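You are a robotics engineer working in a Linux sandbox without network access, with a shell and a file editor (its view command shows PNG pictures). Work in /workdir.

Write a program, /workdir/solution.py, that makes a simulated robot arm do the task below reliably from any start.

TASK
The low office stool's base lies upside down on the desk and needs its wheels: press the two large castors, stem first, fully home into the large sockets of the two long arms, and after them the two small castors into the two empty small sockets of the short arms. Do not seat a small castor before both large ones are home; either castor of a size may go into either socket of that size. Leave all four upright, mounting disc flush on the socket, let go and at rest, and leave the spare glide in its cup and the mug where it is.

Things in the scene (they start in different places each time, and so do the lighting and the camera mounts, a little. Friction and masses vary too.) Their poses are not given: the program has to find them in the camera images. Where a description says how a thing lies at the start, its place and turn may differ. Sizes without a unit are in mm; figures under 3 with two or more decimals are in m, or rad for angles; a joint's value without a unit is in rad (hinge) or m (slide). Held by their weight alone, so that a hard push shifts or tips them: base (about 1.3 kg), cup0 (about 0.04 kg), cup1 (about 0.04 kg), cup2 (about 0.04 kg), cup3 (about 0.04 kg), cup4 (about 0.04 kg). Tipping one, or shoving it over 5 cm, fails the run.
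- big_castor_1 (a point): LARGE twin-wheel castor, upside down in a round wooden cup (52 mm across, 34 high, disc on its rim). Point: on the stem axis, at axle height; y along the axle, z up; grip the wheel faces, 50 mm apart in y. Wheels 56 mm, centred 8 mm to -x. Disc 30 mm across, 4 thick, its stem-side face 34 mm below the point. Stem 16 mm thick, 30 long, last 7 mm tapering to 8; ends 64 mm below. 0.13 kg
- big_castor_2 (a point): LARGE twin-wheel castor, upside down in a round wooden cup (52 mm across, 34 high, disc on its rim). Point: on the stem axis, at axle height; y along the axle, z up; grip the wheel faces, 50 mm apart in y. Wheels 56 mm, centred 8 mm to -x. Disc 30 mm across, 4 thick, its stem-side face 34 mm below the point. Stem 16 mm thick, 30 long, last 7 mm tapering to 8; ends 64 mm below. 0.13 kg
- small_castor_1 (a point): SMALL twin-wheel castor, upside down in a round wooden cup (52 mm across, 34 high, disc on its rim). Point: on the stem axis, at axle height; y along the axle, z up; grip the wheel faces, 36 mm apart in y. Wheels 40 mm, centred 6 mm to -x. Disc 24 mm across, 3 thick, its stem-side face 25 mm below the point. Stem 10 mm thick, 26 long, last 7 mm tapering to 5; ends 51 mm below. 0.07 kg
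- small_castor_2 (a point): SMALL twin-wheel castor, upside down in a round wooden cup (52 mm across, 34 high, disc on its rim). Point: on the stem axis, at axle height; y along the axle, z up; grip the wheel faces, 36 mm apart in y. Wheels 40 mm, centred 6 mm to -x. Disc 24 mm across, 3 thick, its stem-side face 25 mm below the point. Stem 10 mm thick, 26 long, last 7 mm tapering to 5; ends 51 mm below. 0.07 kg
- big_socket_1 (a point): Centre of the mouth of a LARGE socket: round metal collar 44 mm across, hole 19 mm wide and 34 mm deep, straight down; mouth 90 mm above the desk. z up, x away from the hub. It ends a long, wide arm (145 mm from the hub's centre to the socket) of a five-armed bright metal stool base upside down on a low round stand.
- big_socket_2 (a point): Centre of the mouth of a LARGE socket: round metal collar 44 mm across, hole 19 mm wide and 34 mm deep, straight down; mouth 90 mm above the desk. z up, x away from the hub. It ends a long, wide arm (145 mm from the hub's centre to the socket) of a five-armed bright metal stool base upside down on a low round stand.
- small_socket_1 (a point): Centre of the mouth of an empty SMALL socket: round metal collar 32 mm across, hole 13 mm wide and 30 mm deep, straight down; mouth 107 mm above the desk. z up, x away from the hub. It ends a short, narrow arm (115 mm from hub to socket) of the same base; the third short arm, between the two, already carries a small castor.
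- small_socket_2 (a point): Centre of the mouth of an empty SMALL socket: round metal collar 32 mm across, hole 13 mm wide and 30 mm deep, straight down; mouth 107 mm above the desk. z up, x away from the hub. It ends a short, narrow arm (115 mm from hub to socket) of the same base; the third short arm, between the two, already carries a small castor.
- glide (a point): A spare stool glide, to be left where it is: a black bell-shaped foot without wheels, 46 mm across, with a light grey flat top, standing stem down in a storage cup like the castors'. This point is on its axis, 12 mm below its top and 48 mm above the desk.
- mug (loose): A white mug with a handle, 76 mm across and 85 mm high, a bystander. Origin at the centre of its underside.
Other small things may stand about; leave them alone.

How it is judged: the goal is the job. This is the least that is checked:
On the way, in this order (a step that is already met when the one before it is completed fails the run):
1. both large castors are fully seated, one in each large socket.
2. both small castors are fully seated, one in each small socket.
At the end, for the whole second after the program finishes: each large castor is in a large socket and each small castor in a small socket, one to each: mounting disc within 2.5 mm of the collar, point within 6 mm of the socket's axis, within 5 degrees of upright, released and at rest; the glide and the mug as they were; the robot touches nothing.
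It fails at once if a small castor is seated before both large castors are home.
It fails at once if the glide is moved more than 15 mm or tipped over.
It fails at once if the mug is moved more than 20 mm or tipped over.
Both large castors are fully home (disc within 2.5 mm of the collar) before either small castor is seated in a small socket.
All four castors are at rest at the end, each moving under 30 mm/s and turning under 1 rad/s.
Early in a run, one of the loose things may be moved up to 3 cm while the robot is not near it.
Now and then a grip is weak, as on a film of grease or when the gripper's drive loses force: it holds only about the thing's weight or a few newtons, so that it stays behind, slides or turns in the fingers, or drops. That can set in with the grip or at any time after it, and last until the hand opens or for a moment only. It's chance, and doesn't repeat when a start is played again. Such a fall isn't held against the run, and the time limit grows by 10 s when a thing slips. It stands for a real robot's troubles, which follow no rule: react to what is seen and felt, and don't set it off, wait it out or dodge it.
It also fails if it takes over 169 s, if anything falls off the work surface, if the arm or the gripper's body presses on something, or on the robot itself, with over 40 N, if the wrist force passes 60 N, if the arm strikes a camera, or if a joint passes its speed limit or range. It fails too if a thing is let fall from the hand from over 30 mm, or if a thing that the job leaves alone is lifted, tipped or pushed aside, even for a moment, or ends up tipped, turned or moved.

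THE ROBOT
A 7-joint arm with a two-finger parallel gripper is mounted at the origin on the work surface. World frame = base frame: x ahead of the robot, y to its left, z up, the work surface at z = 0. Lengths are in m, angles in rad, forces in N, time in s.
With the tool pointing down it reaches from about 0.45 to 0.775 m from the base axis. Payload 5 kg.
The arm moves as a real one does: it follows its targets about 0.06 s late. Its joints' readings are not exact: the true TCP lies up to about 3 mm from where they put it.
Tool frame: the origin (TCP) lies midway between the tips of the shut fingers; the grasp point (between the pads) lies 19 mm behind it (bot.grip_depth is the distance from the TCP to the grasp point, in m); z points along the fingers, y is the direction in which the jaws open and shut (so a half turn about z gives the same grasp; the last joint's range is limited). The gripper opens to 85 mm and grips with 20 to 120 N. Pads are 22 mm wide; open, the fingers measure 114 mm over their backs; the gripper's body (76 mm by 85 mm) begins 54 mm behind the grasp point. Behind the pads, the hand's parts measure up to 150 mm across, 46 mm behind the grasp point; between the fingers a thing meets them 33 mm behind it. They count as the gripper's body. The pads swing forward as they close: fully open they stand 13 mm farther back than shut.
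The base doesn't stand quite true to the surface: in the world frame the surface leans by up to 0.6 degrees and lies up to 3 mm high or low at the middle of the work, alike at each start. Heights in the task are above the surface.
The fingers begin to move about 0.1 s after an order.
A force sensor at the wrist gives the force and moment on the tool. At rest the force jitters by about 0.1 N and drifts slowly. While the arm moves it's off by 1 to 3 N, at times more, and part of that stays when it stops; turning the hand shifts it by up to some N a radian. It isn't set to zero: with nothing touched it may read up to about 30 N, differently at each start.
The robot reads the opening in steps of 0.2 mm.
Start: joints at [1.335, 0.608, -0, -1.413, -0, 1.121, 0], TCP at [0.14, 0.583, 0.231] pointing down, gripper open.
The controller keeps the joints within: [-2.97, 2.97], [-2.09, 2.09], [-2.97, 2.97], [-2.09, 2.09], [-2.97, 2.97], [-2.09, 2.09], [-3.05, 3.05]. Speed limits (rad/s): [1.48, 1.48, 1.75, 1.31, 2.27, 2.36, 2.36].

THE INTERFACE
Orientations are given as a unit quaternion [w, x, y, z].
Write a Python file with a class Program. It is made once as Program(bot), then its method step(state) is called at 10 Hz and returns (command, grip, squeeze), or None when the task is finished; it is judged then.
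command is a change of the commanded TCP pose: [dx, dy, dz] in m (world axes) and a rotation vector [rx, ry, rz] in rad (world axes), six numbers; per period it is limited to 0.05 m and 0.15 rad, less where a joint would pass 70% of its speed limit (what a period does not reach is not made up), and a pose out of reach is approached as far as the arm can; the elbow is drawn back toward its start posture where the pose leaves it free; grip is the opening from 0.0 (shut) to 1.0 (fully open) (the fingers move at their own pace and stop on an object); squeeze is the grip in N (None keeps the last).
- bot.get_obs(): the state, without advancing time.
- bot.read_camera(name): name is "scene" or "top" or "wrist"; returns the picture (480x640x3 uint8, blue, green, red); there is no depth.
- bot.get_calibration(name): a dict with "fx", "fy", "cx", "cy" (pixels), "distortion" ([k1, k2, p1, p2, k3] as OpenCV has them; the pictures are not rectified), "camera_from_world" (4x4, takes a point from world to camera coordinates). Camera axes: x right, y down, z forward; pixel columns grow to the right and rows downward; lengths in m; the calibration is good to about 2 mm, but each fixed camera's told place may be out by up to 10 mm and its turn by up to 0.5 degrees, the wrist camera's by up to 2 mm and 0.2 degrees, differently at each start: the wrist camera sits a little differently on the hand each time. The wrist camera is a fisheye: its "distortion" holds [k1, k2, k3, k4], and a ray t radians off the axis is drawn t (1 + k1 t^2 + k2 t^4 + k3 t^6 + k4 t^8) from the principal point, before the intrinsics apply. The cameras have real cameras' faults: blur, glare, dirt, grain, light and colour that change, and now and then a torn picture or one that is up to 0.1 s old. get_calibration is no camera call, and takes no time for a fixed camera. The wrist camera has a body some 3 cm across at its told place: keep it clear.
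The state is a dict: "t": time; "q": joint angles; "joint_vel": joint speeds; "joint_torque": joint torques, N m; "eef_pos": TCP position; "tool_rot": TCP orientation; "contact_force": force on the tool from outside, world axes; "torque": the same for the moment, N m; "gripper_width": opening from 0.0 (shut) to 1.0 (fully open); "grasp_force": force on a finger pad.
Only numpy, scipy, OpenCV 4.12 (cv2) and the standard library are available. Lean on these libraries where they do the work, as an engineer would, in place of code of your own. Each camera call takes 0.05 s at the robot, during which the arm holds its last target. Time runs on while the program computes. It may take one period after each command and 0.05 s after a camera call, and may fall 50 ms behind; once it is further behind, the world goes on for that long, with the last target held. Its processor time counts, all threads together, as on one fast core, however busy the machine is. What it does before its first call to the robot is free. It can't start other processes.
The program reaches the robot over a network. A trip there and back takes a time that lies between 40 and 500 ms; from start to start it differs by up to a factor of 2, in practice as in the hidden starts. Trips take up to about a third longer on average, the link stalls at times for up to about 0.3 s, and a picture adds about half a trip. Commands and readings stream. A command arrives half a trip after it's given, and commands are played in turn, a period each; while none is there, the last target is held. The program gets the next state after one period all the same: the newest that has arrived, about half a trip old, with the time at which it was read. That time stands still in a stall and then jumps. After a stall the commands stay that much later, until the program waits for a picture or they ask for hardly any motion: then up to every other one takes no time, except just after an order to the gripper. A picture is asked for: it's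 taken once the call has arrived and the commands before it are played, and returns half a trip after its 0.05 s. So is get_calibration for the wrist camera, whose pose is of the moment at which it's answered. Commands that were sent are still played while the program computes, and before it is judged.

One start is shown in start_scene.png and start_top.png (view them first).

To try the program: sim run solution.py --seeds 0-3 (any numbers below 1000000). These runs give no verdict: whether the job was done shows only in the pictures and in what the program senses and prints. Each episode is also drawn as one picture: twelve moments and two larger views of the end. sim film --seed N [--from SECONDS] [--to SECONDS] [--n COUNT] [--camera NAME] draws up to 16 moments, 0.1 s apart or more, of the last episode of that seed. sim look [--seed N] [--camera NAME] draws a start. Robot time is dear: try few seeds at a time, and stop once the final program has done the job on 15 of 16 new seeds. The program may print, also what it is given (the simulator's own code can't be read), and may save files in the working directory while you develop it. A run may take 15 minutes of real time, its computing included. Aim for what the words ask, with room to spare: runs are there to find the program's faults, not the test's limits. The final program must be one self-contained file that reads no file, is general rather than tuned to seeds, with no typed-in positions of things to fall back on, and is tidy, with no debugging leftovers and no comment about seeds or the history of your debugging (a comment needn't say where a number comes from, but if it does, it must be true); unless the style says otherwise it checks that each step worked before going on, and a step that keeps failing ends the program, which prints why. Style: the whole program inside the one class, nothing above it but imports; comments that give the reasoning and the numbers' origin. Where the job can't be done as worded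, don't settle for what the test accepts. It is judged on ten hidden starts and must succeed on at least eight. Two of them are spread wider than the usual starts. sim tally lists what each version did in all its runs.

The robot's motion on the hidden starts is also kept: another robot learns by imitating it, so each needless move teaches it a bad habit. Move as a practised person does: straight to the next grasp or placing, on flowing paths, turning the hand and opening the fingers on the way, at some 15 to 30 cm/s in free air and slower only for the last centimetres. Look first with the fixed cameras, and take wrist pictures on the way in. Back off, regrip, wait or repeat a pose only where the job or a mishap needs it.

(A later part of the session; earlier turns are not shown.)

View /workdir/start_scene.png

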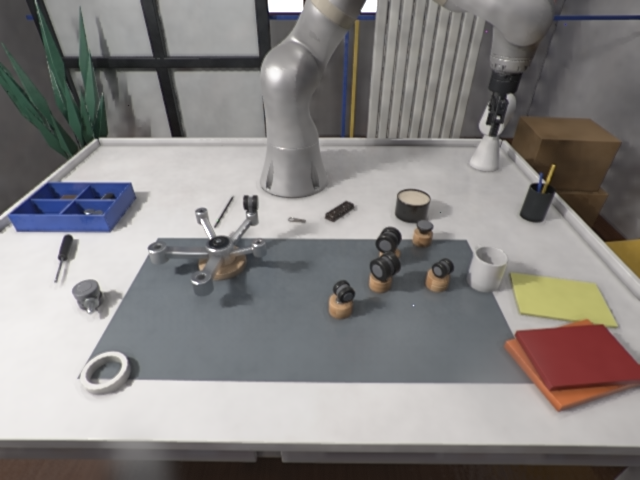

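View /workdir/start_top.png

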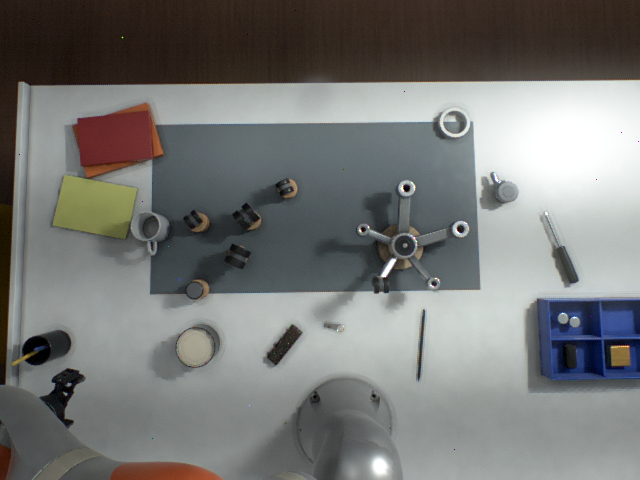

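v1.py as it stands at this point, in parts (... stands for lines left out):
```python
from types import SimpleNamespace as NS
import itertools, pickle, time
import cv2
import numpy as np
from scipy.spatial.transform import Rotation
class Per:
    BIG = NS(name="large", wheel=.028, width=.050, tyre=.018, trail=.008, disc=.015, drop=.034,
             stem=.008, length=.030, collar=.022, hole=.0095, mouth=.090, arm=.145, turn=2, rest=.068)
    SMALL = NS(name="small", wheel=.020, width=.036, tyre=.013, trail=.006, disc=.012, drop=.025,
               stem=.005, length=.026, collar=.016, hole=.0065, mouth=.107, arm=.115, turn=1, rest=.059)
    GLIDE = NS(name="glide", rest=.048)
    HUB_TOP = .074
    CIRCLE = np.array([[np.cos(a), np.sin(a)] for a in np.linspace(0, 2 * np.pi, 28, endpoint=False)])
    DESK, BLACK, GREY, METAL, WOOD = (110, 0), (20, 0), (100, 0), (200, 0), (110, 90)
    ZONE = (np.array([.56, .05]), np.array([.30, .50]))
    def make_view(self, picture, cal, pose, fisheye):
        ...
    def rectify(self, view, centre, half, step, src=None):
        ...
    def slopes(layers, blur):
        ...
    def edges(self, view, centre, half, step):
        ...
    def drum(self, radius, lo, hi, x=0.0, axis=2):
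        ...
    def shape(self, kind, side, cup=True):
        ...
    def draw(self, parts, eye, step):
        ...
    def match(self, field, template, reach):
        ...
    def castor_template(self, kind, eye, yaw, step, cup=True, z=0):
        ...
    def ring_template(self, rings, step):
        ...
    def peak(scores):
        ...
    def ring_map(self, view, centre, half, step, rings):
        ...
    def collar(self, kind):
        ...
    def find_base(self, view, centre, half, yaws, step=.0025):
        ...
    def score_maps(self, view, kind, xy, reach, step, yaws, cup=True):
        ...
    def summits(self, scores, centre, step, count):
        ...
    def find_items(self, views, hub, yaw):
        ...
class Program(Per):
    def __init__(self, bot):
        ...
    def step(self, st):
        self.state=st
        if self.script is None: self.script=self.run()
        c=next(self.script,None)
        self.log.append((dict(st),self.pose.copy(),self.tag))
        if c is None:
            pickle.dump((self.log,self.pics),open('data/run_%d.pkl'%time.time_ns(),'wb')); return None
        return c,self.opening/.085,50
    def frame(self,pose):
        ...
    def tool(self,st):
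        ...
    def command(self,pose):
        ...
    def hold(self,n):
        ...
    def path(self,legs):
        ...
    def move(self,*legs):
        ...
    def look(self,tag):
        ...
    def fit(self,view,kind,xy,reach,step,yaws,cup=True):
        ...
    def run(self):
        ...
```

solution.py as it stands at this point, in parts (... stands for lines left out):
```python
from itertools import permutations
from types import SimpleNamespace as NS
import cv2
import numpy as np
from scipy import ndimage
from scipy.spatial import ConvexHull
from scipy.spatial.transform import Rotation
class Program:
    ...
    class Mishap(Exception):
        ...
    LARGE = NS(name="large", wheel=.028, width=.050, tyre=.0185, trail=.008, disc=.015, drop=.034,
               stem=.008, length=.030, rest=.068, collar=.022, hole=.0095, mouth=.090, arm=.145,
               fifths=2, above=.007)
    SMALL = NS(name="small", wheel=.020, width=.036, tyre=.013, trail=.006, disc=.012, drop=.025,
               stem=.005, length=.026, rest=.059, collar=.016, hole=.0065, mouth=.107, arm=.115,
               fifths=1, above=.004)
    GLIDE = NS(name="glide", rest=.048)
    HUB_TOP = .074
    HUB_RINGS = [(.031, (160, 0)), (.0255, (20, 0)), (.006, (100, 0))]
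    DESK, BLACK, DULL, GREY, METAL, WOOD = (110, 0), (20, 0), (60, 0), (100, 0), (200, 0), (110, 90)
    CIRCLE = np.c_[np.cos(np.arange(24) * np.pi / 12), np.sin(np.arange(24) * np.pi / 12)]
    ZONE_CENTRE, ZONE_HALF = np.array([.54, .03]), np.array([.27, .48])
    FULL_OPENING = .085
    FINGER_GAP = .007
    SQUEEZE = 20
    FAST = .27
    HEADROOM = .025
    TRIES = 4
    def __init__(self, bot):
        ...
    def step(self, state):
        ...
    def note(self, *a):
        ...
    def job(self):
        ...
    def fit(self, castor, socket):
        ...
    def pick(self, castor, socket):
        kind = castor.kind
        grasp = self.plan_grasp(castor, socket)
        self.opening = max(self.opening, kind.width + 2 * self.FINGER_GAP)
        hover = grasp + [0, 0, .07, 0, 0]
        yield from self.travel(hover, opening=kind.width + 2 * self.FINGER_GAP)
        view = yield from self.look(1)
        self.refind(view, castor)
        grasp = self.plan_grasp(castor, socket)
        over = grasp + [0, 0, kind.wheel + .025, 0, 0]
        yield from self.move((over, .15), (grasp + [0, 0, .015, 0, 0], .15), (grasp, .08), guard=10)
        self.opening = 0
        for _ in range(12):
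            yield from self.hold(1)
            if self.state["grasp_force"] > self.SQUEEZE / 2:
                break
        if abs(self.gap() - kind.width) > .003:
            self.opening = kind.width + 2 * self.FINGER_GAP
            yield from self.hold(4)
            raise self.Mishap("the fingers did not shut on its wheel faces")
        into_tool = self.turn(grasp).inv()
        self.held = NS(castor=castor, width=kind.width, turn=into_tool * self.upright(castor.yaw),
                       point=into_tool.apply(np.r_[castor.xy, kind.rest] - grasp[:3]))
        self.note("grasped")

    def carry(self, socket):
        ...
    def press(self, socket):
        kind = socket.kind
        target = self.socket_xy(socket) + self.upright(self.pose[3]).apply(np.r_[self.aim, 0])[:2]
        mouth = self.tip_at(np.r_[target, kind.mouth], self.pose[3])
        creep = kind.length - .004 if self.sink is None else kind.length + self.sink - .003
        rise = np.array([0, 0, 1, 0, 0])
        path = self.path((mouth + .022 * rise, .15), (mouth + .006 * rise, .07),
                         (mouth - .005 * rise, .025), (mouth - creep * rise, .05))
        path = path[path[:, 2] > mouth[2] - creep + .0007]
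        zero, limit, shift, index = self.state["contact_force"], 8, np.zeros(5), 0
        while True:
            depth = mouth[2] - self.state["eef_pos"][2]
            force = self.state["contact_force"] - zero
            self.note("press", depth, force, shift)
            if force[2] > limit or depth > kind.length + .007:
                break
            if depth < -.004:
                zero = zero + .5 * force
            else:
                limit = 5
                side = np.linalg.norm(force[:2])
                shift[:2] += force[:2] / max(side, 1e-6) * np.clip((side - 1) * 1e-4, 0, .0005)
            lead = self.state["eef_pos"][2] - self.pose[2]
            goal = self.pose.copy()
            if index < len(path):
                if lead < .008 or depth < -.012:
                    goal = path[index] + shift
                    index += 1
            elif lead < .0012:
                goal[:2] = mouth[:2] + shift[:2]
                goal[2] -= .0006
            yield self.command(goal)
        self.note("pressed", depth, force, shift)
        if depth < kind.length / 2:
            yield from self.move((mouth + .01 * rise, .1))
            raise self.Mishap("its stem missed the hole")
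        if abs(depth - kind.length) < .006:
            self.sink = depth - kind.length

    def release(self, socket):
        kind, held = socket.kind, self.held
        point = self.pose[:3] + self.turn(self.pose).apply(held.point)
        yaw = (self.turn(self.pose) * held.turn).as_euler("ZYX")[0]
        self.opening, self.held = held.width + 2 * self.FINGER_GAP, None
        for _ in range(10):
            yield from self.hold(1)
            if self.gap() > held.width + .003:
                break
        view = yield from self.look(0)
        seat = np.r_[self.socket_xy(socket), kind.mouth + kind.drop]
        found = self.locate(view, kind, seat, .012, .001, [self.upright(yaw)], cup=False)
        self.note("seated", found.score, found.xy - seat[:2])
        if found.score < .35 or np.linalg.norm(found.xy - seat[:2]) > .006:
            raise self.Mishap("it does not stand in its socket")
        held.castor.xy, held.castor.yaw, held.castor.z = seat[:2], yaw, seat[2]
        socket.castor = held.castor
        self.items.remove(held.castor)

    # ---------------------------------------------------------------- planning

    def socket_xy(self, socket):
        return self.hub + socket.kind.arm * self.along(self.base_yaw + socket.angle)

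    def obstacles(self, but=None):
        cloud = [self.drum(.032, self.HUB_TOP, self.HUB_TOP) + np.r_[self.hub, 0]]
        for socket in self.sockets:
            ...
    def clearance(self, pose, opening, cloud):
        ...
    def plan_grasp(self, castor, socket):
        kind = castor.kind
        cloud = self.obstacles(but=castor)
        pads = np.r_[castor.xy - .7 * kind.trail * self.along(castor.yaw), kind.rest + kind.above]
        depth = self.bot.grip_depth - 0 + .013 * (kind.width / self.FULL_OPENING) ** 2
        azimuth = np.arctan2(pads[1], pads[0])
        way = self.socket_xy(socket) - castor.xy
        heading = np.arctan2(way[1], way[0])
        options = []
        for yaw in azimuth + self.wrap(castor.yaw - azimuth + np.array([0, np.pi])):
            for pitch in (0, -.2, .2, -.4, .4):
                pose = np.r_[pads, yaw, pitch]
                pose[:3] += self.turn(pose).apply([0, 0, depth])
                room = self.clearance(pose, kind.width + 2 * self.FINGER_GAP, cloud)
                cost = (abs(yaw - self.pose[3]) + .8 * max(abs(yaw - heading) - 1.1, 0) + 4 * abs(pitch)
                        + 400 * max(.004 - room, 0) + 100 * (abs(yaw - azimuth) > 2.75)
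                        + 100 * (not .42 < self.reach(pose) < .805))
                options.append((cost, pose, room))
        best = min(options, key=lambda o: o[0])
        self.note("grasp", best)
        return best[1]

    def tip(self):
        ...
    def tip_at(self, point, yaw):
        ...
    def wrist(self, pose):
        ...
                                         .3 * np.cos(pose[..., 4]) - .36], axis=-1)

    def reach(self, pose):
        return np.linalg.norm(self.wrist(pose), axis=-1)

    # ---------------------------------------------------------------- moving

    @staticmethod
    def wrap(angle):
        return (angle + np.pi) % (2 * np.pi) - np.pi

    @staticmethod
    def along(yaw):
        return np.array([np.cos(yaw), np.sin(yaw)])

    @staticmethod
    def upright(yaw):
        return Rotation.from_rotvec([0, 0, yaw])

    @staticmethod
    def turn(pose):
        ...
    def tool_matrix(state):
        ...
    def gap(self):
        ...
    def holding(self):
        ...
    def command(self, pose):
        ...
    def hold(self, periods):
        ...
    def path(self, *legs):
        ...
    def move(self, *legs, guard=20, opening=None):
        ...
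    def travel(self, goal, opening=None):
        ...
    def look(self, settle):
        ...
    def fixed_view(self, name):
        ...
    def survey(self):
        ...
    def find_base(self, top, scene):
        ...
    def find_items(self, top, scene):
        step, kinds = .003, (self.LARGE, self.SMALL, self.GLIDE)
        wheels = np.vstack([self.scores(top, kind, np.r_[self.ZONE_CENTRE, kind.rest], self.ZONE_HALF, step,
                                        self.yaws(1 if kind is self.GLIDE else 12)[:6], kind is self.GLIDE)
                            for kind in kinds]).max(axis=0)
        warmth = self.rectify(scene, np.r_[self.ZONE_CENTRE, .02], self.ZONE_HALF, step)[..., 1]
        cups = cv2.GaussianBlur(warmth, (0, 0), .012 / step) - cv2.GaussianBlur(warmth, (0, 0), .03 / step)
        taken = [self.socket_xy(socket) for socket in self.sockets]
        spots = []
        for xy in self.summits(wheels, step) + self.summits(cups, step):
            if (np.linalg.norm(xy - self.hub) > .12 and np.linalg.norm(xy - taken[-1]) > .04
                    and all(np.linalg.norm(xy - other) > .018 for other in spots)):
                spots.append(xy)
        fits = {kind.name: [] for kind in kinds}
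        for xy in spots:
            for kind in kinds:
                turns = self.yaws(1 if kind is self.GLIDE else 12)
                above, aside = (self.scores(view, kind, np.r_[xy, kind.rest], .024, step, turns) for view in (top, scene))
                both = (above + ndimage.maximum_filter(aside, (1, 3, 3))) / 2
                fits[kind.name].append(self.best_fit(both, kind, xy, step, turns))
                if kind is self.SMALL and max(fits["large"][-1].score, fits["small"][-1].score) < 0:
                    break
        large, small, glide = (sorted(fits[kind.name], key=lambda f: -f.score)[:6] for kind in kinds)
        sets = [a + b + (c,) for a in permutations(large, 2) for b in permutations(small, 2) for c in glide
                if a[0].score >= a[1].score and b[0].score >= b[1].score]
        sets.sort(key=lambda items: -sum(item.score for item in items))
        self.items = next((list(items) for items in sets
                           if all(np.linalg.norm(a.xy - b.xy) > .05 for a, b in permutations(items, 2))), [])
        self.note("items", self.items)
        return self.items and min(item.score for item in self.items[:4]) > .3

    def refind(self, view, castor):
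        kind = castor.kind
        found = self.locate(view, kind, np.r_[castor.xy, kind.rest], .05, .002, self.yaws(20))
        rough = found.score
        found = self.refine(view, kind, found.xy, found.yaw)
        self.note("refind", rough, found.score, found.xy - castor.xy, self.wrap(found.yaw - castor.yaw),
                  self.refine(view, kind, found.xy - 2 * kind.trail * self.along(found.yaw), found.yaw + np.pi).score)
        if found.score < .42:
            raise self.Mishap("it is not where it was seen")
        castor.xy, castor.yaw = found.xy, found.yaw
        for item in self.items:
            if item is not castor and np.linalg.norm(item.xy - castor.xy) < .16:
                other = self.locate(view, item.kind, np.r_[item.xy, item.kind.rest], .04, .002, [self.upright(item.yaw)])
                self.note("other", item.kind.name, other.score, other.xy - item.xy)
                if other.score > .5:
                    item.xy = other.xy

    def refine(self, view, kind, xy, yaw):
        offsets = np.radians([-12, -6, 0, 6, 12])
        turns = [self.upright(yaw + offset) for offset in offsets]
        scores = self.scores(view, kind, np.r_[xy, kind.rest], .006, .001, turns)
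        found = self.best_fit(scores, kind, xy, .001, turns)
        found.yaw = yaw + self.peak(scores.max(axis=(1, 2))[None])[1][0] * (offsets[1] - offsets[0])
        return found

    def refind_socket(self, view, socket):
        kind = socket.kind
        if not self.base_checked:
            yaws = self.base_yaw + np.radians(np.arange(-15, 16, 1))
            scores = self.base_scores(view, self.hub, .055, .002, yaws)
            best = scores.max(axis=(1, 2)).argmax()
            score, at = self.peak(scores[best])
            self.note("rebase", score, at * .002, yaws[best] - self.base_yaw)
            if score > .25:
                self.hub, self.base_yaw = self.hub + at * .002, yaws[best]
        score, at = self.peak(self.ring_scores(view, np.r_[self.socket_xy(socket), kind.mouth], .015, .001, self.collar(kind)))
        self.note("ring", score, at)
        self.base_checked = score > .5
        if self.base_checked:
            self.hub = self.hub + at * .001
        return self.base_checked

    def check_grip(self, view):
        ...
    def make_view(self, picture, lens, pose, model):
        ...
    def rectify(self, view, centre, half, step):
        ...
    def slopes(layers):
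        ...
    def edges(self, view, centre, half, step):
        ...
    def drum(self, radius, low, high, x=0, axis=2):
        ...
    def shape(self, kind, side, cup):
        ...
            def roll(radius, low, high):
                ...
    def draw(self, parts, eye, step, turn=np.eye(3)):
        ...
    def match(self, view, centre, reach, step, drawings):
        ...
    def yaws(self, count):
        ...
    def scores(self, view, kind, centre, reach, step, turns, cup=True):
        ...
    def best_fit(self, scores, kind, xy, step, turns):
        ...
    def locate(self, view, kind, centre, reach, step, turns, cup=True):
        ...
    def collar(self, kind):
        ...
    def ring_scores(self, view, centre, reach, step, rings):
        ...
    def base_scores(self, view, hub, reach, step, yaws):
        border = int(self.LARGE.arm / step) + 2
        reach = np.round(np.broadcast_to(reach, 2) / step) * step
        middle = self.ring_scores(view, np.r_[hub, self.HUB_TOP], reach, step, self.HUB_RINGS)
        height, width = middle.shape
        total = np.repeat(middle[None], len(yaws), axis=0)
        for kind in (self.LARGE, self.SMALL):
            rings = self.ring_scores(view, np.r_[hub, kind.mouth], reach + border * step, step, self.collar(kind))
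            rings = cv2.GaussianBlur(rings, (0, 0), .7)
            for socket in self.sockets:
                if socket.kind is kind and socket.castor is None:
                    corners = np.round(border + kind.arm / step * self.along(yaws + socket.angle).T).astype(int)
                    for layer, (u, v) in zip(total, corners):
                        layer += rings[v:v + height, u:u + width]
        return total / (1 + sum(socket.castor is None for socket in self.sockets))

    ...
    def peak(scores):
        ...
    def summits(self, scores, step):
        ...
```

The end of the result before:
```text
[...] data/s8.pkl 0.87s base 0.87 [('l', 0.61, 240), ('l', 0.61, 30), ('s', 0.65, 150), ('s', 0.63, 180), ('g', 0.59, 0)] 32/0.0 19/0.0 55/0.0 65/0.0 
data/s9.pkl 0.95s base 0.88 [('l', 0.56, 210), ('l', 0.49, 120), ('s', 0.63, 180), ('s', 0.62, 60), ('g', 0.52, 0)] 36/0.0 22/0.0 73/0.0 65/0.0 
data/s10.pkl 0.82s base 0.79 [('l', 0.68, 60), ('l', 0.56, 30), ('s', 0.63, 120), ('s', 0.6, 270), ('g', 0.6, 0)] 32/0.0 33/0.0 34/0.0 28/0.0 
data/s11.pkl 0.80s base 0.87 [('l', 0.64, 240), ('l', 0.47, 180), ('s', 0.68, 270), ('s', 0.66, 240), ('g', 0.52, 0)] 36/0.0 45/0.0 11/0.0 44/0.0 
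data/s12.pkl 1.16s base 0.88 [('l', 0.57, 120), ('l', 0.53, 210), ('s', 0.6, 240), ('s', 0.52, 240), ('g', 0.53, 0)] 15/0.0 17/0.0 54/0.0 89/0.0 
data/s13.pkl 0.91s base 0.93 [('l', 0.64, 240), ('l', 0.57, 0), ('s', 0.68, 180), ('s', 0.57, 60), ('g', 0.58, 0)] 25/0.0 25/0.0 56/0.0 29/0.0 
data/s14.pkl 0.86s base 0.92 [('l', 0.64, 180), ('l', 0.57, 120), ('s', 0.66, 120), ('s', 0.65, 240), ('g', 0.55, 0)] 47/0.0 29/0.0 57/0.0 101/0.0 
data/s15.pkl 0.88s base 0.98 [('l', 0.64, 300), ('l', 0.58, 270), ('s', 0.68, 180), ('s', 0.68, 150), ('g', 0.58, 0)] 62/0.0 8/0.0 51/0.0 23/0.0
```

```bash
cd /workdir; sed -i 's/self.yaws(1 if kind is self.GLIDE else 12)\[:6\]/self.yaws(1 if kind is self.GLIDE else 16)[:8]/; s/turns = self.yaws(1 if kind is self.GLIDE else 12)/turns = self.yaws(1 if kind is self.GLIDE else 16)/' solution.py
cat > wrap.py <<'E'

import pickle, time
np.set_printoptions(precision=2,suppress=True,linewidth=200)
Core=Program
class Program(Core):
    def __init__(s,bot):
        super().__init__(bot); s.log=[]; s.pics=[]; s.notes=[]
    def note(s,tag,*a):
        t=s.state['t']
        if tag=='items': a=([(i.kind.name,round(i.score,2)) for i in a[0]],)
        s.notes.append((t,tag,a))
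        if tag=='refind': print(f'{t:.1f} refind {a[0]:.2f} {a[1]:.2f} d={a[2]*1000} dyaw={a[3]:.2f} flip={a[4]:.2f}')
        elif tag=='pressed': print(f'{t:.1f} pressed depth {a[0]*1000:.1f} F={a[1]} shift(tool)={s.upright(-s.pose[3]).apply(a[2][:3])[:2]*1000} at {s.pose}')
        elif tag in('inhand','seated','rebase'): print(f'{t:.1f} {tag} {a[0]:.2f} {a[1]*1000}',*a[2:])
        elif tag=='grasped': print(f'{t:.1f} grasped {s.gap()*1000:.1f} {s.state["grasp_force"]:.1f} at {s.pose}')
        elif tag not in('press','grasp','other','base'): print(f'{t:.1f}',tag,*a)
    def make_view(s,picture,lens,pose,model):
        s.pics.append((s.state['t'],picture,dict(lens,camera_from_world=np.linalg.inv(pose)),dict(s.state)))
        return super().make_view(picture,lens,pose,model)
    def step(s,st):
        r=super().step(st); s.log.append((dict(st),s.pose.copy(),s.opening))
        if r is None:
            f='data/run_%d.pkl'%(time.time_ns()//1000%10**10); pickle.dump((s.log,s.pics,s.notes),open(f,'wb')); print('FILE',f)
        return r
E
cat > go.sh <<'E'
#!/bin/bash
cat solution.py wrap.py $2 > dev.py
sim run dev.py --seeds $1 | tee out.txt | grep -v FILE
awk '/^seed [0-9]+:/{s=$2; sub(":","",s)} /FILE/{print "mv",$2,"data/r" s ".pkl"}' out.txt | sh
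cat out.txt >> all.txt
E
chmod +x go.sh; time ./go.sh 0-2
```

```text
seed 0: ran (31.08 s, 1.46 s of it while the program computed)
  peaks (forces smoothed over 0.04 s; joint_speed as a share of its limit): {'wrist_N': 8.83, 'joint_speed': 0.5}
  printed:
    0.0 items [('large', 0.6), ('large', 0.59), ('small', 0.48), ('small', 0.46), ('glide', 0.41)]
    4.2 refind 0.61 0.57 d=[-6.19 -3.23] dyaw=-0.00 flip=0.49
    5.6 grasped 49.7 21.4 at [0.6  0.3  0.05 0.78 0.  ]
    9.2 rebase 0.53 [ -4.71 -19.83] 0.01745329251994332
    9.2 ring 0.8146094083786011 [1.05 2.56]
    9.2 inhand 0.58 [-0.76 -0.75]
    13.0 pressed depth 34.3 F=[-1.22 -0.99  8.9 ] shift(tool)=[0. 0.] at [ 0.45 -0.32  0.1  -0.71 -0.  ]
    13.5 seated 0.52 [ 3.77 -1.99]
    16.9 refind 0.67 0.76 d=[-0.15  1.37] dyaw=-0.09 flip=0.57
    18.3 grasped 49.5 24.7 at [ 0.68  0.24  0.05 -1.66  0.  ]
    21.5 ring 0.7918610572814941 [-0.05 -1.1 ]
    21.5 inhand 0.50 [ 1.37 -1.59]
    24.4 pressed depth 34.3 F=[-0.11 -0.91  6.41] shift(tool)=[-0.01  0.01] at [ 0.63 -0.34  0.1  -1.66  0.  ]
    24.9 seated 0.33 [-1.64 -3.41]
    24.9 s, large castor: it does not stand in its socket.
    28.0 refind 0.24 0.20 d=[53.89 56.  ] dyaw=-0.43 flip=0.19
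    28.0 s, large castor: it is not where it was seen.
    28.8 refind 0.24 0.20 d=[53.89 56.  ] dyaw=-0.43 flip=0.19
    28.8 s, large castor: it is not where it was seen.
    29.7 refind 0.25 0.21 d=[53.85 56.  ] dyaw=-0.43 flip=0.20
    29.7 s, large castor: it is not where it was seen.
    Stopped: a large castor was not home after 4 tries.
seed 1: ran (44.35 s, 1.18 s of it while the program computed)
  peaks (forces smoothed over 0.04 s; joint_speed as a share of its limit): {'wrist_N': 23.09, 'joint_speed': 0.53}
  printed:
    0.0 items [('large', 0.6), ('large', 0.53), ('small', 0.6), ('small', 0.59), ('glide', 0.45)]
    3.5 refind 0.60 0.59 d=[  3.99 -13.26] dyaw=0.15 flip=0.54
    4.9 grasped 49.5 22.9 at [0.36 0.24 0.05 1.72 0.  ]
    7.2 rebase 0.36 [ 30.36 -21.52] 0.017453292519943098
    7.2 ring 0.821986198425293 [ 1.54 -2.18]
    7.2 inhand 0.47 [-0.6   1.38]
    10.8 pressed depth 32.6 F=[-0.32  1.6   7.66] shift(tool)=[ 0.01 -0.04] at [ 0.63 -0.02  0.1   0.33 -0.  ]
    11.3 seated 0.35 [3.88 1.1 ]
    13.1 refind 0.47 0.54 d=[  7.23 -13.79] dyaw=0.22 flip=0.42
    14.6 grasped 49.5 22.6 at [ 0.66  0.16  0.05 -0.17  0.  ]
    17.0 ring 0.7267401814460754 [0.31 1.09]
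    17.0 inhand 0.41 [-0.27  0.76]
    19.7 pressed depth 31.6 F=[-1.96  0.5   8.28] shift(tool)=[0. 0.] at [ 0.49 -0.11  0.11 -1.05 -0.  ]
    20.1 seated 0.41 [ 2.33 -0.11]
    22.6 refind 0.57 0.65 d=[  7.87 -11.99] dyaw=0.20 flip=0.46
    23.9 grasped 35.6 23.6 at [0.58 0.23 0.04 0.2  0.  ]
    26.9 ring 0.7637434005737305 [-2.09 -0.82]
    26.9 inhand 0.44 [-0.65  0.96]
    30.0 pressed depth 29.6 F=[-2.83  0.02 17.78] shift(tool)=[0. 0.] at [ 0.54 -0.24  0.11 -0.54 -0.  ]
    30.5 seated 0.43 [ 5.57 -1.91]
    33.7 refind 0.54 0.64 d=[  7.06 -11.15] dyaw=-0.05 flip=0.45
    35.1 grasped 35.6 23.0 at [ 0.51  0.34  0.04 -0.44  0.  ]
    38.2 ring 0.6935464143753052 [ 1.61 -1.33]
    38.2 inhand 0.45 [0.29 0.95]
    41.6 pressed depth 30.0 F=[-2.39  0.83 12.51] shift(tool)=[-0.02 -0.01] at [ 0.74 -0.14  0.11 -0.44  0.  ]
    42.2 seated 0.39 [-1.58  1.13]
    All four castors are home after 43.0 s.
seed 2: ran (44.03 s, 1.45 s of it while the program computed)
  peaks (forces smoothed over 0.04 s; joint_speed as a share of its limit): {'wrist_N': 31.38, 'joint_speed': 0.51}
  printed:
    0.0 items [('large', 0.63), ('large', 0.56), ('small', 0.66), ('small', 0.61), ('glide', 0.51)]
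    4.1 refind 0.58 0.50 d=[-12.92  -1.76] dyaw=0.17 flip=0.35
    5.5 grasped 49.7 21.2 at [ 0.57  0.3   0.05 -0.62  0.  ]
    8.5 rebase 0.48 [1.99 8.44] 0.0
    8.5 ring 0.6804705858230591 [2.13 1.46]
    8.5 inhand 0.50 [-0.18  0.86]
    11.9 pressed depth 32.9 F=[-0.63  0.21  6.1 ] shift(tool)=[-0.03  0.05] at [ 0.51 -0.15  0.1  -0.62 -0.  ]
    12.2 seated 0.51 [3.33 0.37]
    15.1 refind 0.61 0.62 d=[ 1.66 -0.45] dyaw=-0.05 flip=0.49
    16.4 grasped 49.7 21.7 at [ 0.61  0.21  0.05 -2.41  0.  ]
    18.8 ring 0.7016353607177734 [0.97 1.29]
    18.8 inhand 0.44 [ 1.   -1.26]
    22.4 pressed depth 32.3 F=[ 0.26 -0.71  6.57] shift(tool)=[0. 0.] at [ 0.68 -0.1   0.1  -2.41  0.  ]
    23.1 seated 0.38 [-2.9 -0.4]
    25.5 refind 0.65 0.66 d=[-0.91  1.33] dyaw=0.14 flip=0.48
    26.9 grasped 35.6 22.4 at [ 0.51  0.2   0.04 -2.22  0.  ]
    29.1 ring 0.758715033531189 [0.22 0.2 ]
    29.1 inhand 0.52 [ 0.91 -1.04]
    31.8 pressed depth 27.6 F=[-1.15  0.75 12.31] shift(tool)=[0. 0.] at [ 0.66  0.05  0.11 -1.86  0.  ]
    32.1 seated 0.49 [-1.1  -1.24]
    35.2 refind 0.72 0.68 d=[-0.41 -1.9 ] dyaw=-0.09 flip=0.47
    36.6 grasped 35.6 24.1 at [0.4  0.25 0.04 0.7  0.  ]
    38.6 ring 0.6772795915603638 [-0.78 -1.24]
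    38.6 inhand 0.47 [-0.04  0.08]
    41.5 pressed depth 28.3 F=[-5.85 -0.01 24.66] shift(tool)=[-0.04  0.09] at [ 0.44  0.    0.11 -0.27 -0.  ]
    41.9 seated 0.52 [0.82 0.76]
    All four castors are home after 42.7 s.
seed 0 drawn, picture: /workdir/pics/film_21_0.png
seed 1 drawn, picture: /workdir/pics/film_21_1.png
seed 2 drawn, picture: /workdir/pics/film_21_2.png
3 run

real	0m45.918s
user	0m0.034s
sys	0m0.009s
```

```bash
cd /workdir; cat solution.py > touch.py; cat >> touch.py <<'E'

Core=Program
class Program(Core):
    def job(s):
        tool = s.tool_matrix(s.state)
        s.pose = np.r_[tool[:3, 3], np.arctan2(tool[1, 0], tool[0, 0]), 0]
        s.sent = tool[:3, 3], Rotation.from_matrix(tool[:3, :3])
        s.survey(); s.opening=0; cl=s.obstacles()
        for c in ([.41,.36],[.72,.33],[.72,.03],[.68,-.27],[.42,-.30],[.44,.03]):
            g=[np.array(c)+[a,b] for a in (-.02,0,.02) for b in (-.04,0,.04)]
            xy=max(g,key=lambda p:np.linalg.norm(cl[:,:2]-p,axis=1).min())
            if np.linalg.norm(cl[:,:2]-xy,axis=1).min()<.095: continue
            p=np.r_[xy,.16,np.arctan2(xy[1],xy[0]),0]
            yield from s.travel(p); p[2]=.009
            yield from s.move((p,.2)); yield from s.hold(2); f=s.state['contact_force']
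            while s.state['contact_force'][2]-f[2]<2 and s.pose[2]>-.009: yield s.command(s.pose-[0,0,.0005,0,0])
            print('TOUCH',*s.state['eef_pos'].round(4))
            yield from s.move((s.pose+[0,0,.15,0,0],.25))
E
sim run touch.py --seeds 7-9 | tee out.txt; grep TOUCH out.txt | python3 -c "
import sys,numpy as np
a=np.array([l.split()[1:] for l in sys.stdin],float);A=np.c_[np.ones(len(a)),a[:,0]-.55,a[:,1]];c=np.linalg.lstsq(A,a[:,2])[0];print(c,(A@c-a[:,2]).round(4))"
```

```text
seed 7: ran (18.07 s, 1.27 s of it while the program computed)
  peaks (forces smoothed over 0.04 s; joint_speed as a share of its limit): {'wrist_N': 46.4, 'joint_speed': 0.7}
  printed:
    TOUCH 0.7237 0.3744 -0.0006
    TOUCH 0.7238 -0.0039 -0.0031
    Stopped: the hand ran into something.
seed 8: ran (8.07 s, 0.99 s of it while the program computed)
  peaks (forces smoothed over 0.04 s; joint_speed as a share of its limit): {'wrist_N': 48.9, 'joint_speed': 0.27}
  printed:
    TOUCH 0.39 0.4 0.0003
    Stopped: the hand ran into something.
seed 9: ran (8.02 s, 1.24 s of it while the program computed)
  peaks (forces smoothed over 0.04 s; joint_speed as a share of its limit): {'wrist_N': 29.63, 'joint_speed': 0.27}
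  printed:
    TOUCH 0.39 0.4 0.0002
    Stopped: the hand ran into something.
seed 7 drawn, picture: /workdir/pics/film_24_7.png
seed 8 drawn, picture: /workdir/pics/film_24_8.png
seed 9 drawn, picture: /workdir/pics/film_24_9.png
3 run
[-0.00271963 -0.00204026  0.00660797] [ 0.     -0.     -0.      0.0001]
```

```bash
cd /workdir; python3 - <<'E'
s=open('solution.py').read()
def rep(a,b,n=1):
    global s
    assert s.count(a)>=1,a
    s=s.replace(a,b)
rep('''    def socket_xy(self, socket):''','''    @staticmethod
    def over_desk(xy, height):
        return np.r_[xy, height - .0027 - .002 * (xy[0] - .55) + .0066 * xy[1]]

    def socket_xy(self, socket):''')
rep('np.r_[castor.xy, kind.rest]','self.over_desk(castor.xy, kind.rest)')
rep('np.r_[target, kind.mouth]','self.over_desk(target, kind.mouth)')
rep('np.r_[self.socket_xy(socket), kind.mouth + kind.drop]','self.over_desk(self.socket_xy(socket), kind.mouth + kind.drop)')
rep('np.r_[castor.xy - .7 * kind.trail * self.along(castor.yaw), kind.rest + kind.above]','self.over_desk(castor.xy - .7 * kind.trail * self.along(castor.yaw), kind.rest + kind.above)')
rep('np.r_[item.xy, item.kind.rest], .04','self.over_desk(item.xy, item.kind.rest), .04')
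rep('self.scores(view, kind, np.r_[xy, kind.rest], .006','self.scores(view, kind, self.over_desk(xy, kind.rest), .006')
rep('np.r_[self.socket_xy(socket), kind.mouth], .015','self.over_desk(self.socket_xy(socket), kind.mouth), .015')
rep('np.r_[hub, self.HUB_TOP], reach','self.over_desk(hub, self.HUB_TOP), reach')
rep('np.r_[hub, kind.mouth]','self.over_desk(hub, kind.mouth)')
rep('kind.length - .004 if self.sink is None else kind.length + self.sink - .003','kind.length - .002')
rep('found.score < .35 or np.linalg.norm(found.xy - seat[:2]) > .006','found.score < .25 or np.linalg.norm(found.xy - seat[:2]) > .008')
rep('yield from self.move((mouth + .01 * rise, .1))','yield from self.move((mouth + .01 * rise, .1), guard=np.inf)')
rep('''found = self.locate(view, kind, self.over_desk(castor.xy, kind.rest), .05, .002, self.yaws(20))''','''turns = self.yaws(20)
        scores = self.scores(view, kind, self.over_desk(castor.xy, kind.rest), .05, .002, turns)
        scores += np.float32([.025 * np.cos(turn.as_rotvec()[2] - castor.yaw) for turn in turns])[:, None, None]
        found = self.best_fit(scores, kind, castor.xy, .002, turns)''')
open('solution.py','w').write(s)
E
./go.sh 4-11 | grep -v drawn
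```

```text
seed 4: ran (19.42 s, 1.38 s of it while the program computed)
  peaks (forces smoothed over 0.04 s; joint_speed as a share of its limit): {'wrist_N': 5.48, 'joint_speed': 0.36}
  printed:
    0.0 items [('large', 0.65), ('large', 0.51), ('small', 0.67), ('small', 0.58), ('glide', 0.54)]
    3.7 refind 0.63 0.66 d=[ 8.3  -3.01] dyaw=-0.19 flip=0.60
    5.3 grasped 49.5 23.0 at [0.51 0.34 0.05 0.2  0.  ]
    8.9 rebase 0.63 [ 25.91 -11.74] 0.01745329251994332
    8.9 ring 0.8276025056838989 [1.86 0.77]
    8.9 inhand 0.50 [1.09 1.55]
    12.9 pressed depth 37.1 F=[-0.57  0.54  2.83] shift(tool)=[-0.23  0.16] at [ 0.51 -0.29  0.1  -0.52 -0.  ]
    13.2 seated 0.42 [ 9.03 -2.17]
    13.2 s, large castor: it does not stand in its socket.
    16.4 refind 0.22 0.18 d=[-3.11  0.02] dyaw=0.53 flip=0.08
    16.4 s, large castor: it is not where it was seen.
    17.2 refind 0.22 0.19 d=[-3.06  0.02] dyaw=0.54 flip=0.09
    17.2 s, large castor: it is not where it was seen.
    18.0 refind 0.22 0.18 d=[-3.1  -0.05] dyaw=0.54 flip=0.09
    18.0 s, large castor: it is not where it was seen.
    Stopped: a large castor was not home after 4 tries.
seed 5: ran (40.78 s, 1.61 s of it while the program computed)
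  peaks (forces smoothed over 0.04 s; joint_speed as a share of its limit): {'wrist_N': 25.19, 'joint_speed': 0.53}
  printed:
    0.0 items [('large', 0.62), ('large', 0.54), ('small', 0.7), ('small', 0.68), ('glide', 0.39)]
    4.3 refind 0.62 0.65 d=[-1.53  1.33] dyaw=-0.14 flip=0.53
    5.7 grasped 49.5 23.5 at [0.5  0.22 0.05 1.43 0.  ]
    8.4 rebase 0.44 [-21.74   6.96] 0.0
    8.4 ring 0.7761831283569336 [0.47 1.81]
    8.4 inhand 0.57 [ 0.24 -0.8 ]
    11.0 pressed depth 30.5 F=[-0.3  -0.82  8.48] shift(tool)=[-0.03  0.19] at [ 0.56 -0.2   0.1  -0.29 -0.  ]
    11.3 seated 0.52 [0.69 0.75]
    14.0 refind 0.71 0.71 d=[-1.78 -3.78] dyaw=0.11 flip=0.51
    15.4 grasped 49.5 23.3 at [ 0.59  0.22  0.05 -1.46  0.  ]
    17.4 ring 0.8238903284072876 [-2.85  0.28]
    17.4 inhand 0.56 [0.33 0.63]
    20.1 pressed depth 30.4 F=[1.1  0.3  8.59] shift(tool)=[-0.04  0.05] at [ 0.65 -0.06  0.1  -1.46 -0.  ]
    20.4 seated 0.54 [ 1.38 -0.54]
    22.4 refind 0.72 0.74 d=[-1.19  0.47] dyaw=0.07 flip=0.52
    23.8 grasped 35.6 22.8 at [ 0.69  0.15  0.04 -2.29  0.  ]
    26.3 ring 0.7809943556785583 [-1.81  1.13]
    26.3 inhand 0.47 [ 0.08 -1.08]
    28.9 pressed depth 26.0 F=[-3.2  -0.13 15.36] shift(tool)=[0. 0.] at [ 0.42 -0.13  0.11 -2.29 -0.  ]
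    29.2 seated 0.63 [0.22 0.88]
    32.2 refind 0.77 0.74 d=[-1.23 -4.41] dyaw=-0.07 flip=0.49
    33.5 grasped 35.6 22.2 at [ 0.53  0.36  0.04 -1.25  0.  ]
    35.7 ring 0.750175952911377 [ 1.91 -1.28]
    35.7 inhand 0.63 [ 0.56 -0.37]
    38.3 pressed depth 26.0 F=[-1.83  0.99 11.55] shift(tool)=[0. 0.] at [ 0.53  0.05  0.11 -1.25  0.  ]
    38.6 seated 0.62 [-0.8  -0.15]
    All four castors are home after 39.4 s.
seed 6: ran (46.87 s, 1.43 s of it while the program computed)
  peaks (forces smoothed over 0.04 s; joint_speed as a share of its limit): {'wrist_N': 31.1, 'joint_speed': 0.53}
  printed:
    0.0 items [('large', 0.72), ('large', 0.66), ('small', 0.72), ('small', 0.68), ('glide', 0.65)]
    3.9 refind 0.66 0.62 d=[2.76 1.94] dyaw=-0.17 flip=0.47
    5.2 grasped 49.5 24.1 at [0.52 0.35 0.05 0.22 0.  ]
    9.0 rebase 0.34 [24.37  2.47] 0.0
    9.0 ring 0.7540023326873779 [0.57 0.12]
    9.0 inhand 0.53 [ 0.22 -0.76]
    13.0 pressed depth 37.0 F=[-0.13 -0.    3.04] shift(tool)=[-0.01 -0.01] at [ 0.61 -0.34  0.09 -0.38  0.  ]
    13.4 seated 0.52 [-0.43 -1.05]
    16.5 refind 0.70 0.68 d=[1.58 3.27] dyaw=-0.01 flip=0.60
    18.0 grasped 49.5 22.8 at [ 0.45  0.15  0.05 -0.4   0.  ]
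    20.6 ring 0.6636080741882324 [-1.49  0.62]
    20.6 inhand 0.47 [-1.32  0.01]
    23.3 pressed depth 30.4 F=[-0.36  0.24  5.95] shift(tool)=[-0.  0.] at [ 0.63 -0.17  0.1  -0.4  -0.  ]
    23.7 seated 0.50 [-0.64 -1.15]
    25.8 refind 0.66 0.70 d=[0.12 3.62] dyaw=-0.08 flip=0.53
    27.1 grasped 35.6 22.2 at [ 0.64  0.1   0.04 -0.86  0.  ]
    30.1 ring 0.5832293033599854 [ 1.18 -1.55]
    30.1 inhand 0.43 [-0.81 -1.18]
    33.9 pressed depth 33.1 F=[-0.18  0.08  3.38] shift(tool)=[-0. -0.] at [ 0.45 -0.33  0.1  -0.89 -0.  ]
    34.4 seated 0.53 [-2.04 -0.22]
    37.6 refind 0.72 0.70 d=[-0.27  0.73] dyaw=0.21 flip=0.54
    39.0 grasped 35.6 22.1 at [ 0.59  0.24  0.04 -0.97  0.  ]
    41.5 ring 0.5996923446655273 [-1.96  0.61]
    41.5 inhand 0.45 [-0.43 -1.16]
    44.2 pressed depth 26.1 F=[-2.01  1.06 10.56] shift(tool)=[0. 0.] at [ 0.49 -0.11  0.11 -0.97  0.  ]
    44.7 seated 0.54 [-1.69  0.08]
    All four castors are home after 45.5 s.
seed 7: ran (43.33 s, 1.48 s of it while the program computed)
  peaks (forces smoothed over 0.04 s; joint_speed as a share of its limit): {'wrist_N': 37.6, 'joint_speed': 0.56}
  printed:
    0.0 items [('large', 0.71), ('large', 0.63), ('small', 0.7), ('small', 0.64), ('glide', 0.62)]
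    3.7 refind 0.64 0.63 d=[1.45 1.84] dyaw=0.09 flip=0.49
    5.2 grasped 49.5 21.5 at [0.34 0.31 0.05 1.66 0.  ]
    8.6 rebase 0.55 [-14.38  -5.92] 0.017453292519943098
    8.6 ring 0.8293041586875916 [-0.82  1.11]
    8.6 inhand 0.53 [-0.27  2.68]
    11.3 pressed depth 30.4 F=[-0.43 -0.69  7.44] shift(tool)=[0. 0.] at [ 0.53 -0.25  0.1  -0.12  0.  ]
    12.3 seated 0.46 [0.29 3.75]
    15.2 refind 0.71 0.61 d=[0.67 2.33] dyaw=0.12 flip=0.52
    16.6 grasped 49.5 22.6 at [ 0.62  0.22  0.05 -0.27  0.  ]
    19.1 ring 0.7968767881393433 [ 1.62 -0.49]
    19.1 inhand 0.51 [0.23 2.74]
    21.8 pressed depth 30.3 F=[ 0.27 -0.39  6.53] shift(tool)=[0.   0.01] at [ 0.65 -0.13  0.1  -0.38 -0.  ]
    22.3 seated 0.42 [1.27 0.53]
    24.5 refind 0.72 0.70 d=[-0.43  0.53] dyaw=-0.21 flip=0.52
    26.0 grasped 35.6 23.0 at [ 0.69  0.14  0.04 -0.6   0.  ]
    28.8 ring 0.781599760055542 [-0.52  2.14]
    28.8 inhand 0.52 [-0.7   0.23]
    31.4 pressed depth 26.2 F=[-5.32 -0.3  21.71] shift(tool)=[0. 0.] at [ 0.41 -0.16  0.11 -1.22 -0.  ]
    31.9 seated 0.60 [0.09 1.13]
    34.5 refind 0.71 0.69 d=[-1.69  3.69] dyaw=-0.15 flip=0.52
    36.0 grasped 35.6 23.5 at [0.53 0.21 0.04 0.24 0.  ]
    38.0 ring 0.7729509472846985 [ 1.4  -1.12]
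    38.0 inhand 0.56 [0.13 1.9 ]
    40.6 pressed depth 26.3 F=[-1.7   0.19 12.2 ] shift(tool)=[-0.   -0.01] at [ 0.56 -0.01  0.11 -0.32  0.  ]
    41.1 seated 0.55 [-0.23 -0.44]
    All four castors are home after 41.9 s.
seed 8: ran (45.46 s, 1.33 s of it while the program computed)
  peaks (forces smoothed over 0.04 s; joint_speed as a share of its limit): {'wrist_N': 13.97, 'joint_speed': 0.5}
  printed:
    0.0 items [('large', 0.74), ('large', 0.67), ('small', 0.68), ('small', 0.65), ('glide', 0.64)]
    4.4 refind 0.61 0.57 d=[-2.7   6.26] dyaw=0.05 flip=0.43
    5.7 grasped 49.7 21.5 at [0.62 0.3  0.05 0.84 0.  ]
    8.3 rebase 0.74 [13.97  9.65] -0.017453292519943098
    8.3 ring 0.8427250385284424 [-0.27 -0.47]
    8.3 inhand 0.47 [-2.39  0.98]
    11.0 pressed depth 30.0 F=[-1.14  0.79  6.79] shift(tool)=[-0.04 -0.01] at [ 0.51  0.03  0.1  -0.89 -0.  ]
    11.5 seated 0.47 [-0.03  1.07]
    13.5 refind 0.75 0.68 d=[-4.07  5.02] dyaw=0.01 flip=0.59
    15.5 grasped 49.5 24.3 at [0.49 0.13 0.05 0.4  0.  ]
    17.9 ring 0.7878988981246948 [-0.03  1.33]
    17.9 inhand 0.45 [0.19 0.72]
    20.6 pressed depth 30.4 F=[-1.05  0.25  6.91] shift(tool)=[-0.01  0.01] at [0.67 0.01 0.1  0.4  0.  ]
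    21.0 seated 0.47 [1.15 0.59]
    23.3 refind 0.78 0.72 d=[-1.43 -2.05] dyaw=0.12 flip=0.52
    24.6 grasped 35.6 23.1 at [ 0.58  0.2   0.04 -0.67  0.  ]
    27.2 ring 0.7849708795547485 [ 0.78 -1.05]
    27.2 inhand 0.57 [-1.03  0.83]
    30.0 pressed depth 26.3 F=[-1.92  0.4   8.2 ] shift(tool)=[0. 0.] at [ 0.69 -0.15  0.11 -0.67 -0.  ]
    30.5 seated 0.63 [-1.6   1.21]
    33.6 refind 0.71 0.73 d=[-0.12 -0.61] dyaw=0.13 flip=0.51
    34.9 grasped 35.6 23.3 at [0.51 0.36 0.04 0.13 0.  ]
    37.9 ring 0.7603850960731506 [ 0.09 -0.62]
    37.9 inhand 0.62 [-0.51  0.77]
    42.6 pressed depth 33.5 F=[-0.38  0.35  2.13] shift(tool)=[-0. -0.] at [ 0.47 -0.12  0.1  -0.57 -0.  ]
    43.3 seated 0.61 [-0.79  0.96]
    All four castors are home after 44.1 s.
seed 9: ran (41.39 s, 1.48 s of it while the program computed)
  peaks (forces smoothed over 0.04 s; joint_speed as a share of its limit): {'wrist_N': 40.46, 'joint_speed': 0.54}
  printed:
    0.0 items [('large', 0.71), ('large', 0.56), ('small', 0.7), ('small', 0.69), ('glide', 0.62)]
    3.8 refind 0.72 0.65 d=[-9.57 -5.36] dyaw=-0.06 flip=0.50
    5.2 grasped 49.5 23.9 at [0.52 0.38 0.05 0.73 0.  ]
    7.9 rebase 0.45 [10.41  3.26] 0.017453292519943098
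    7.9 ring 0.7402386665344238 [0.21 0.08]
    7.9 inhand 0.48 [ 0.1 -1.1]
    10.6 pressed depth 30.1 F=[-1.11  0.55  5.06] shift(tool)=[-0.07 -0.02] at [ 0.68 -0.01  0.1  -0.1   0.  ]
    10.9 seated 0.46 [ 0.27 -1.76]
    13.2 refind 0.65 0.60 d=[-2.35 -0.01] dyaw=0.07 flip=0.44
    14.6 grasped 49.7 21.7 at [ 0.65  0.31  0.05 -1.11  0.  ]
    17.0 ring 0.6173175573348999 [-1.09  0.76]
    17.0 inhand 0.42 [-0.2   0.14]
    19.6 pressed depth 30.0 F=[-1.43  1.95  8.77] shift(tool)=[-0.  0.] at [ 0.51  0.01  0.1  -1.11  0.  ]
    19.9 seated 0.39 [-0.79  0.36]
    22.0 refind 0.72 0.68 d=[0.98 0.58] dyaw=-0.02 flip=0.51
    23.3 grasped 35.6 22.5 at [ 0.56  0.25  0.04 -0.02  0.  ]
    26.1 ring 0.7452643513679504 [ 0.22 -1.43]
    26.1 inhand 0.55 [ 0.69 -1.52]
    28.8 pressed depth 26.5 F=[-2.31  1.17 10.18] shift(tool)=[-0.02  0.01] at [ 0.68 -0.17  0.11 -0.21 -0.  ]
    29.1 seated 0.63 [-0.65 -1.71]
    32.0 refind 0.71 0.69 d=[-10.48  -5.92] dyaw=0.05 flip=0.53
    33.4 grasped 35.6 22.4 at [0.39 0.23 0.04 0.84 0.  ]
    35.9 ring 0.677038311958313 [0.05 0.82]
    35.9 inhand 0.47 [ 0.47 -1.92]
    38.7 pressed depth 26.5 F=[-6.51  0.59 24.23] shift(tool)=[-0.12  0.11] at [ 0.46 -0.13  0.11 -0.29  0.  ]
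    39.2 seated 0.67 [-0.07 -1.89]
    All four castors are home after 40.0 s.
seed 10: ran (47.04 s, 1.54 s of it while the program computed)
  peaks (forces smoothed over 0.04 s; joint_speed as a share of its limit): {'wrist_N': 41.7, 'joint_speed': 0.51}
  printed:
    0.0 items [('large', 0.72), ('large', 0.63), ('small', 0.7), ('small', 0.67), ('glide', 0.63)]
    4.0 refind 0.77 0.70 d=[-1.14 -1.09] dyaw=-0.08 flip=0.62
    5.5 grasped 49.5 25.2 at [0.52 0.39 0.05 0.7  0.  ]
    9.4 rebase 0.45 [  6.84 -20.62] 0.017453292519943098
    9.4 ring 0.6351362466812134 [1.9  1.63]
    9.4 inhand 0.54 [-0.51  1.89]
    12.3 pressed depth 30.4 F=[-1.03 -0.56  7.64] shift(tool)=[-0.01  0.  ] at [ 0.5  -0.36  0.1  -0.5  -0.  ]
    12.8 seated 0.50 [2.02 1.44]
    16.0 refind 0.70 0.68 d=[1.36 0.43] dyaw=0.19 flip=0.49
    17.4 grasped 49.5 25.1 at [ 0.67  0.19  0.05 -2.16  0.  ]
    20.3 ring 0.7955721020698547 [ 1.27 -1.91]
    20.3 inhand 0.52 [-0.58  0.32]
    23.1 pressed depth 30.7 F=[ 0.44 -0.79  7.02] shift(tool)=[0. 0.] at [ 0.65 -0.29  0.1  -2.16  0.  ]
    23.6 seated 0.47 [-0.09  0.04]
    26.9 refind 0.74 0.76 d=[-0.4   1.52] dyaw=-0.20 flip=0.53
    28.2 grasped 35.6 22.7 at [ 0.59  0.29  0.04 -1.77  0.  ]
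    31.4 ring 0.7621617317199707 [0.48 0.75]
    31.4 inhand 0.42 [0.31 0.83]
    34.3 pressed depth 26.4 F=[-7.23  1.42 25.41] shift(tool)=[-0.1  -0.29] at [ 0.42 -0.23  0.11 -1.77  0.  ]
    34.8 seated 0.47 [0.63 0.46]
    37.7 refind 0.75 0.73 d=[-0.4   0.24] dyaw=-0.05 flip=0.53
    39.1 grasped 35.6 22.6 at [ 0.41  0.24  0.04 -1.23  0.  ]
    41.8 ring 0.8052358031272888 [0.19 0.77]
    41.8 inhand 0.59 [0.44 0.51]
    44.4 pressed depth 26.4 F=[-1.95  0.26  8.88] shift(tool)=[0. 0.] at [ 0.61 -0.14  0.11 -1.23  0.  ]
    44.9 seated 0.67 [0.4 0.3]
    All four castors are home after 45.6 s.
seed 11: ran (43.95 s, 1.5 s of it while the program computed)
  peaks (forces smoothed over 0.04 s; joint_speed as a share of its limit): {'wrist_N': 23.44, 'joint_speed': 0.55}
  printed:
    0.0 items [('large', 0.61), ('large', 0.58), ('small', 0.68), ('small', 0.67), ('glide', 0.6)]
    4.3 refind 0.68 0.62 d=[10.79 -2.07] dyaw=0.20 flip=0.47
    5.8 grasped 49.5 25.0 at [0.45 0.14 0.05 0.98 0.  ]
    8.6 rebase 0.41 [ 1.61 24.05] -0.01745329251994332
    8.6 ring 0.7973339557647705 [0.34 1.58]
    8.6 inhand 0.54 [ 0.14 -1.31]
    11.4 pressed depth 30.5 F=[-0.98 -0.29  6.95] shift(tool)=[-0.05 -0.01] at [ 0.66 -0.16  0.1   0.09 -0.  ]
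    11.9 seated 0.52 [ 0.4  -0.03]
    14.5 refind 0.68 0.61 d=[ 7.93 -1.06] dyaw=0.08 flip=0.45
    15.9 grasped 49.5 22.7 at [ 0.58  0.24  0.05 -0.31  0.  ]
    18.8 ring 0.7430245876312256 [-1.27  1.53]
    18.8 inhand 0.57 [0.02 1.04]
    22.6 pressed depth 37.0 F=[-0.    0.75  2.86] shift(tool)=[-0.15  0.38] at [ 0.49 -0.16  0.1  -0.71 -0.  ]
    23.0 seated 0.51 [2.39 0.65]
    25.5 refind 0.76 0.76 d=[-0.49  1.08] dyaw=-0.02 flip=0.48
    26.9 grasped 35.6 21.8 at [ 0.65  0.11  0.04 -1.59 -0.2 ]
    29.3 ring 0.8095102310180664 [0.83 1.49]
    29.3 inhand 0.53 [ 0.19 -1.22]
    31.8 pressed depth 25.9 F=[-1.6   1.14 12.33] shift(tool)=[0. 0.] at [ 0.47 -0.    0.11 -1.59 -0.2 ]
    32.3 seated 0.60 [-0.08  0.32]
    34.3 refind 0.68 0.72 d=[-0.87  4.31] dyaw=-0.11 flip=0.49
    35.7 grasped 35.6 23.0 at [ 0.38  0.26  0.04 -2.07  0.  ]
    38.5 ring 0.8065618872642517 [ 0.93 -0.85]
    38.5 inhand 0.53 [ 0.35 -1.07]
    41.3 pressed depth 26.3 F=[-1.13 -0.38  8.26] shift(tool)=[0. 0.] at [ 0.69 -0.    0.11 -1.81 -0.  ]
    41.8 seated 0.59 [-1.24  0.63]
    All four castors are home after 42.6 s.
8 run
```

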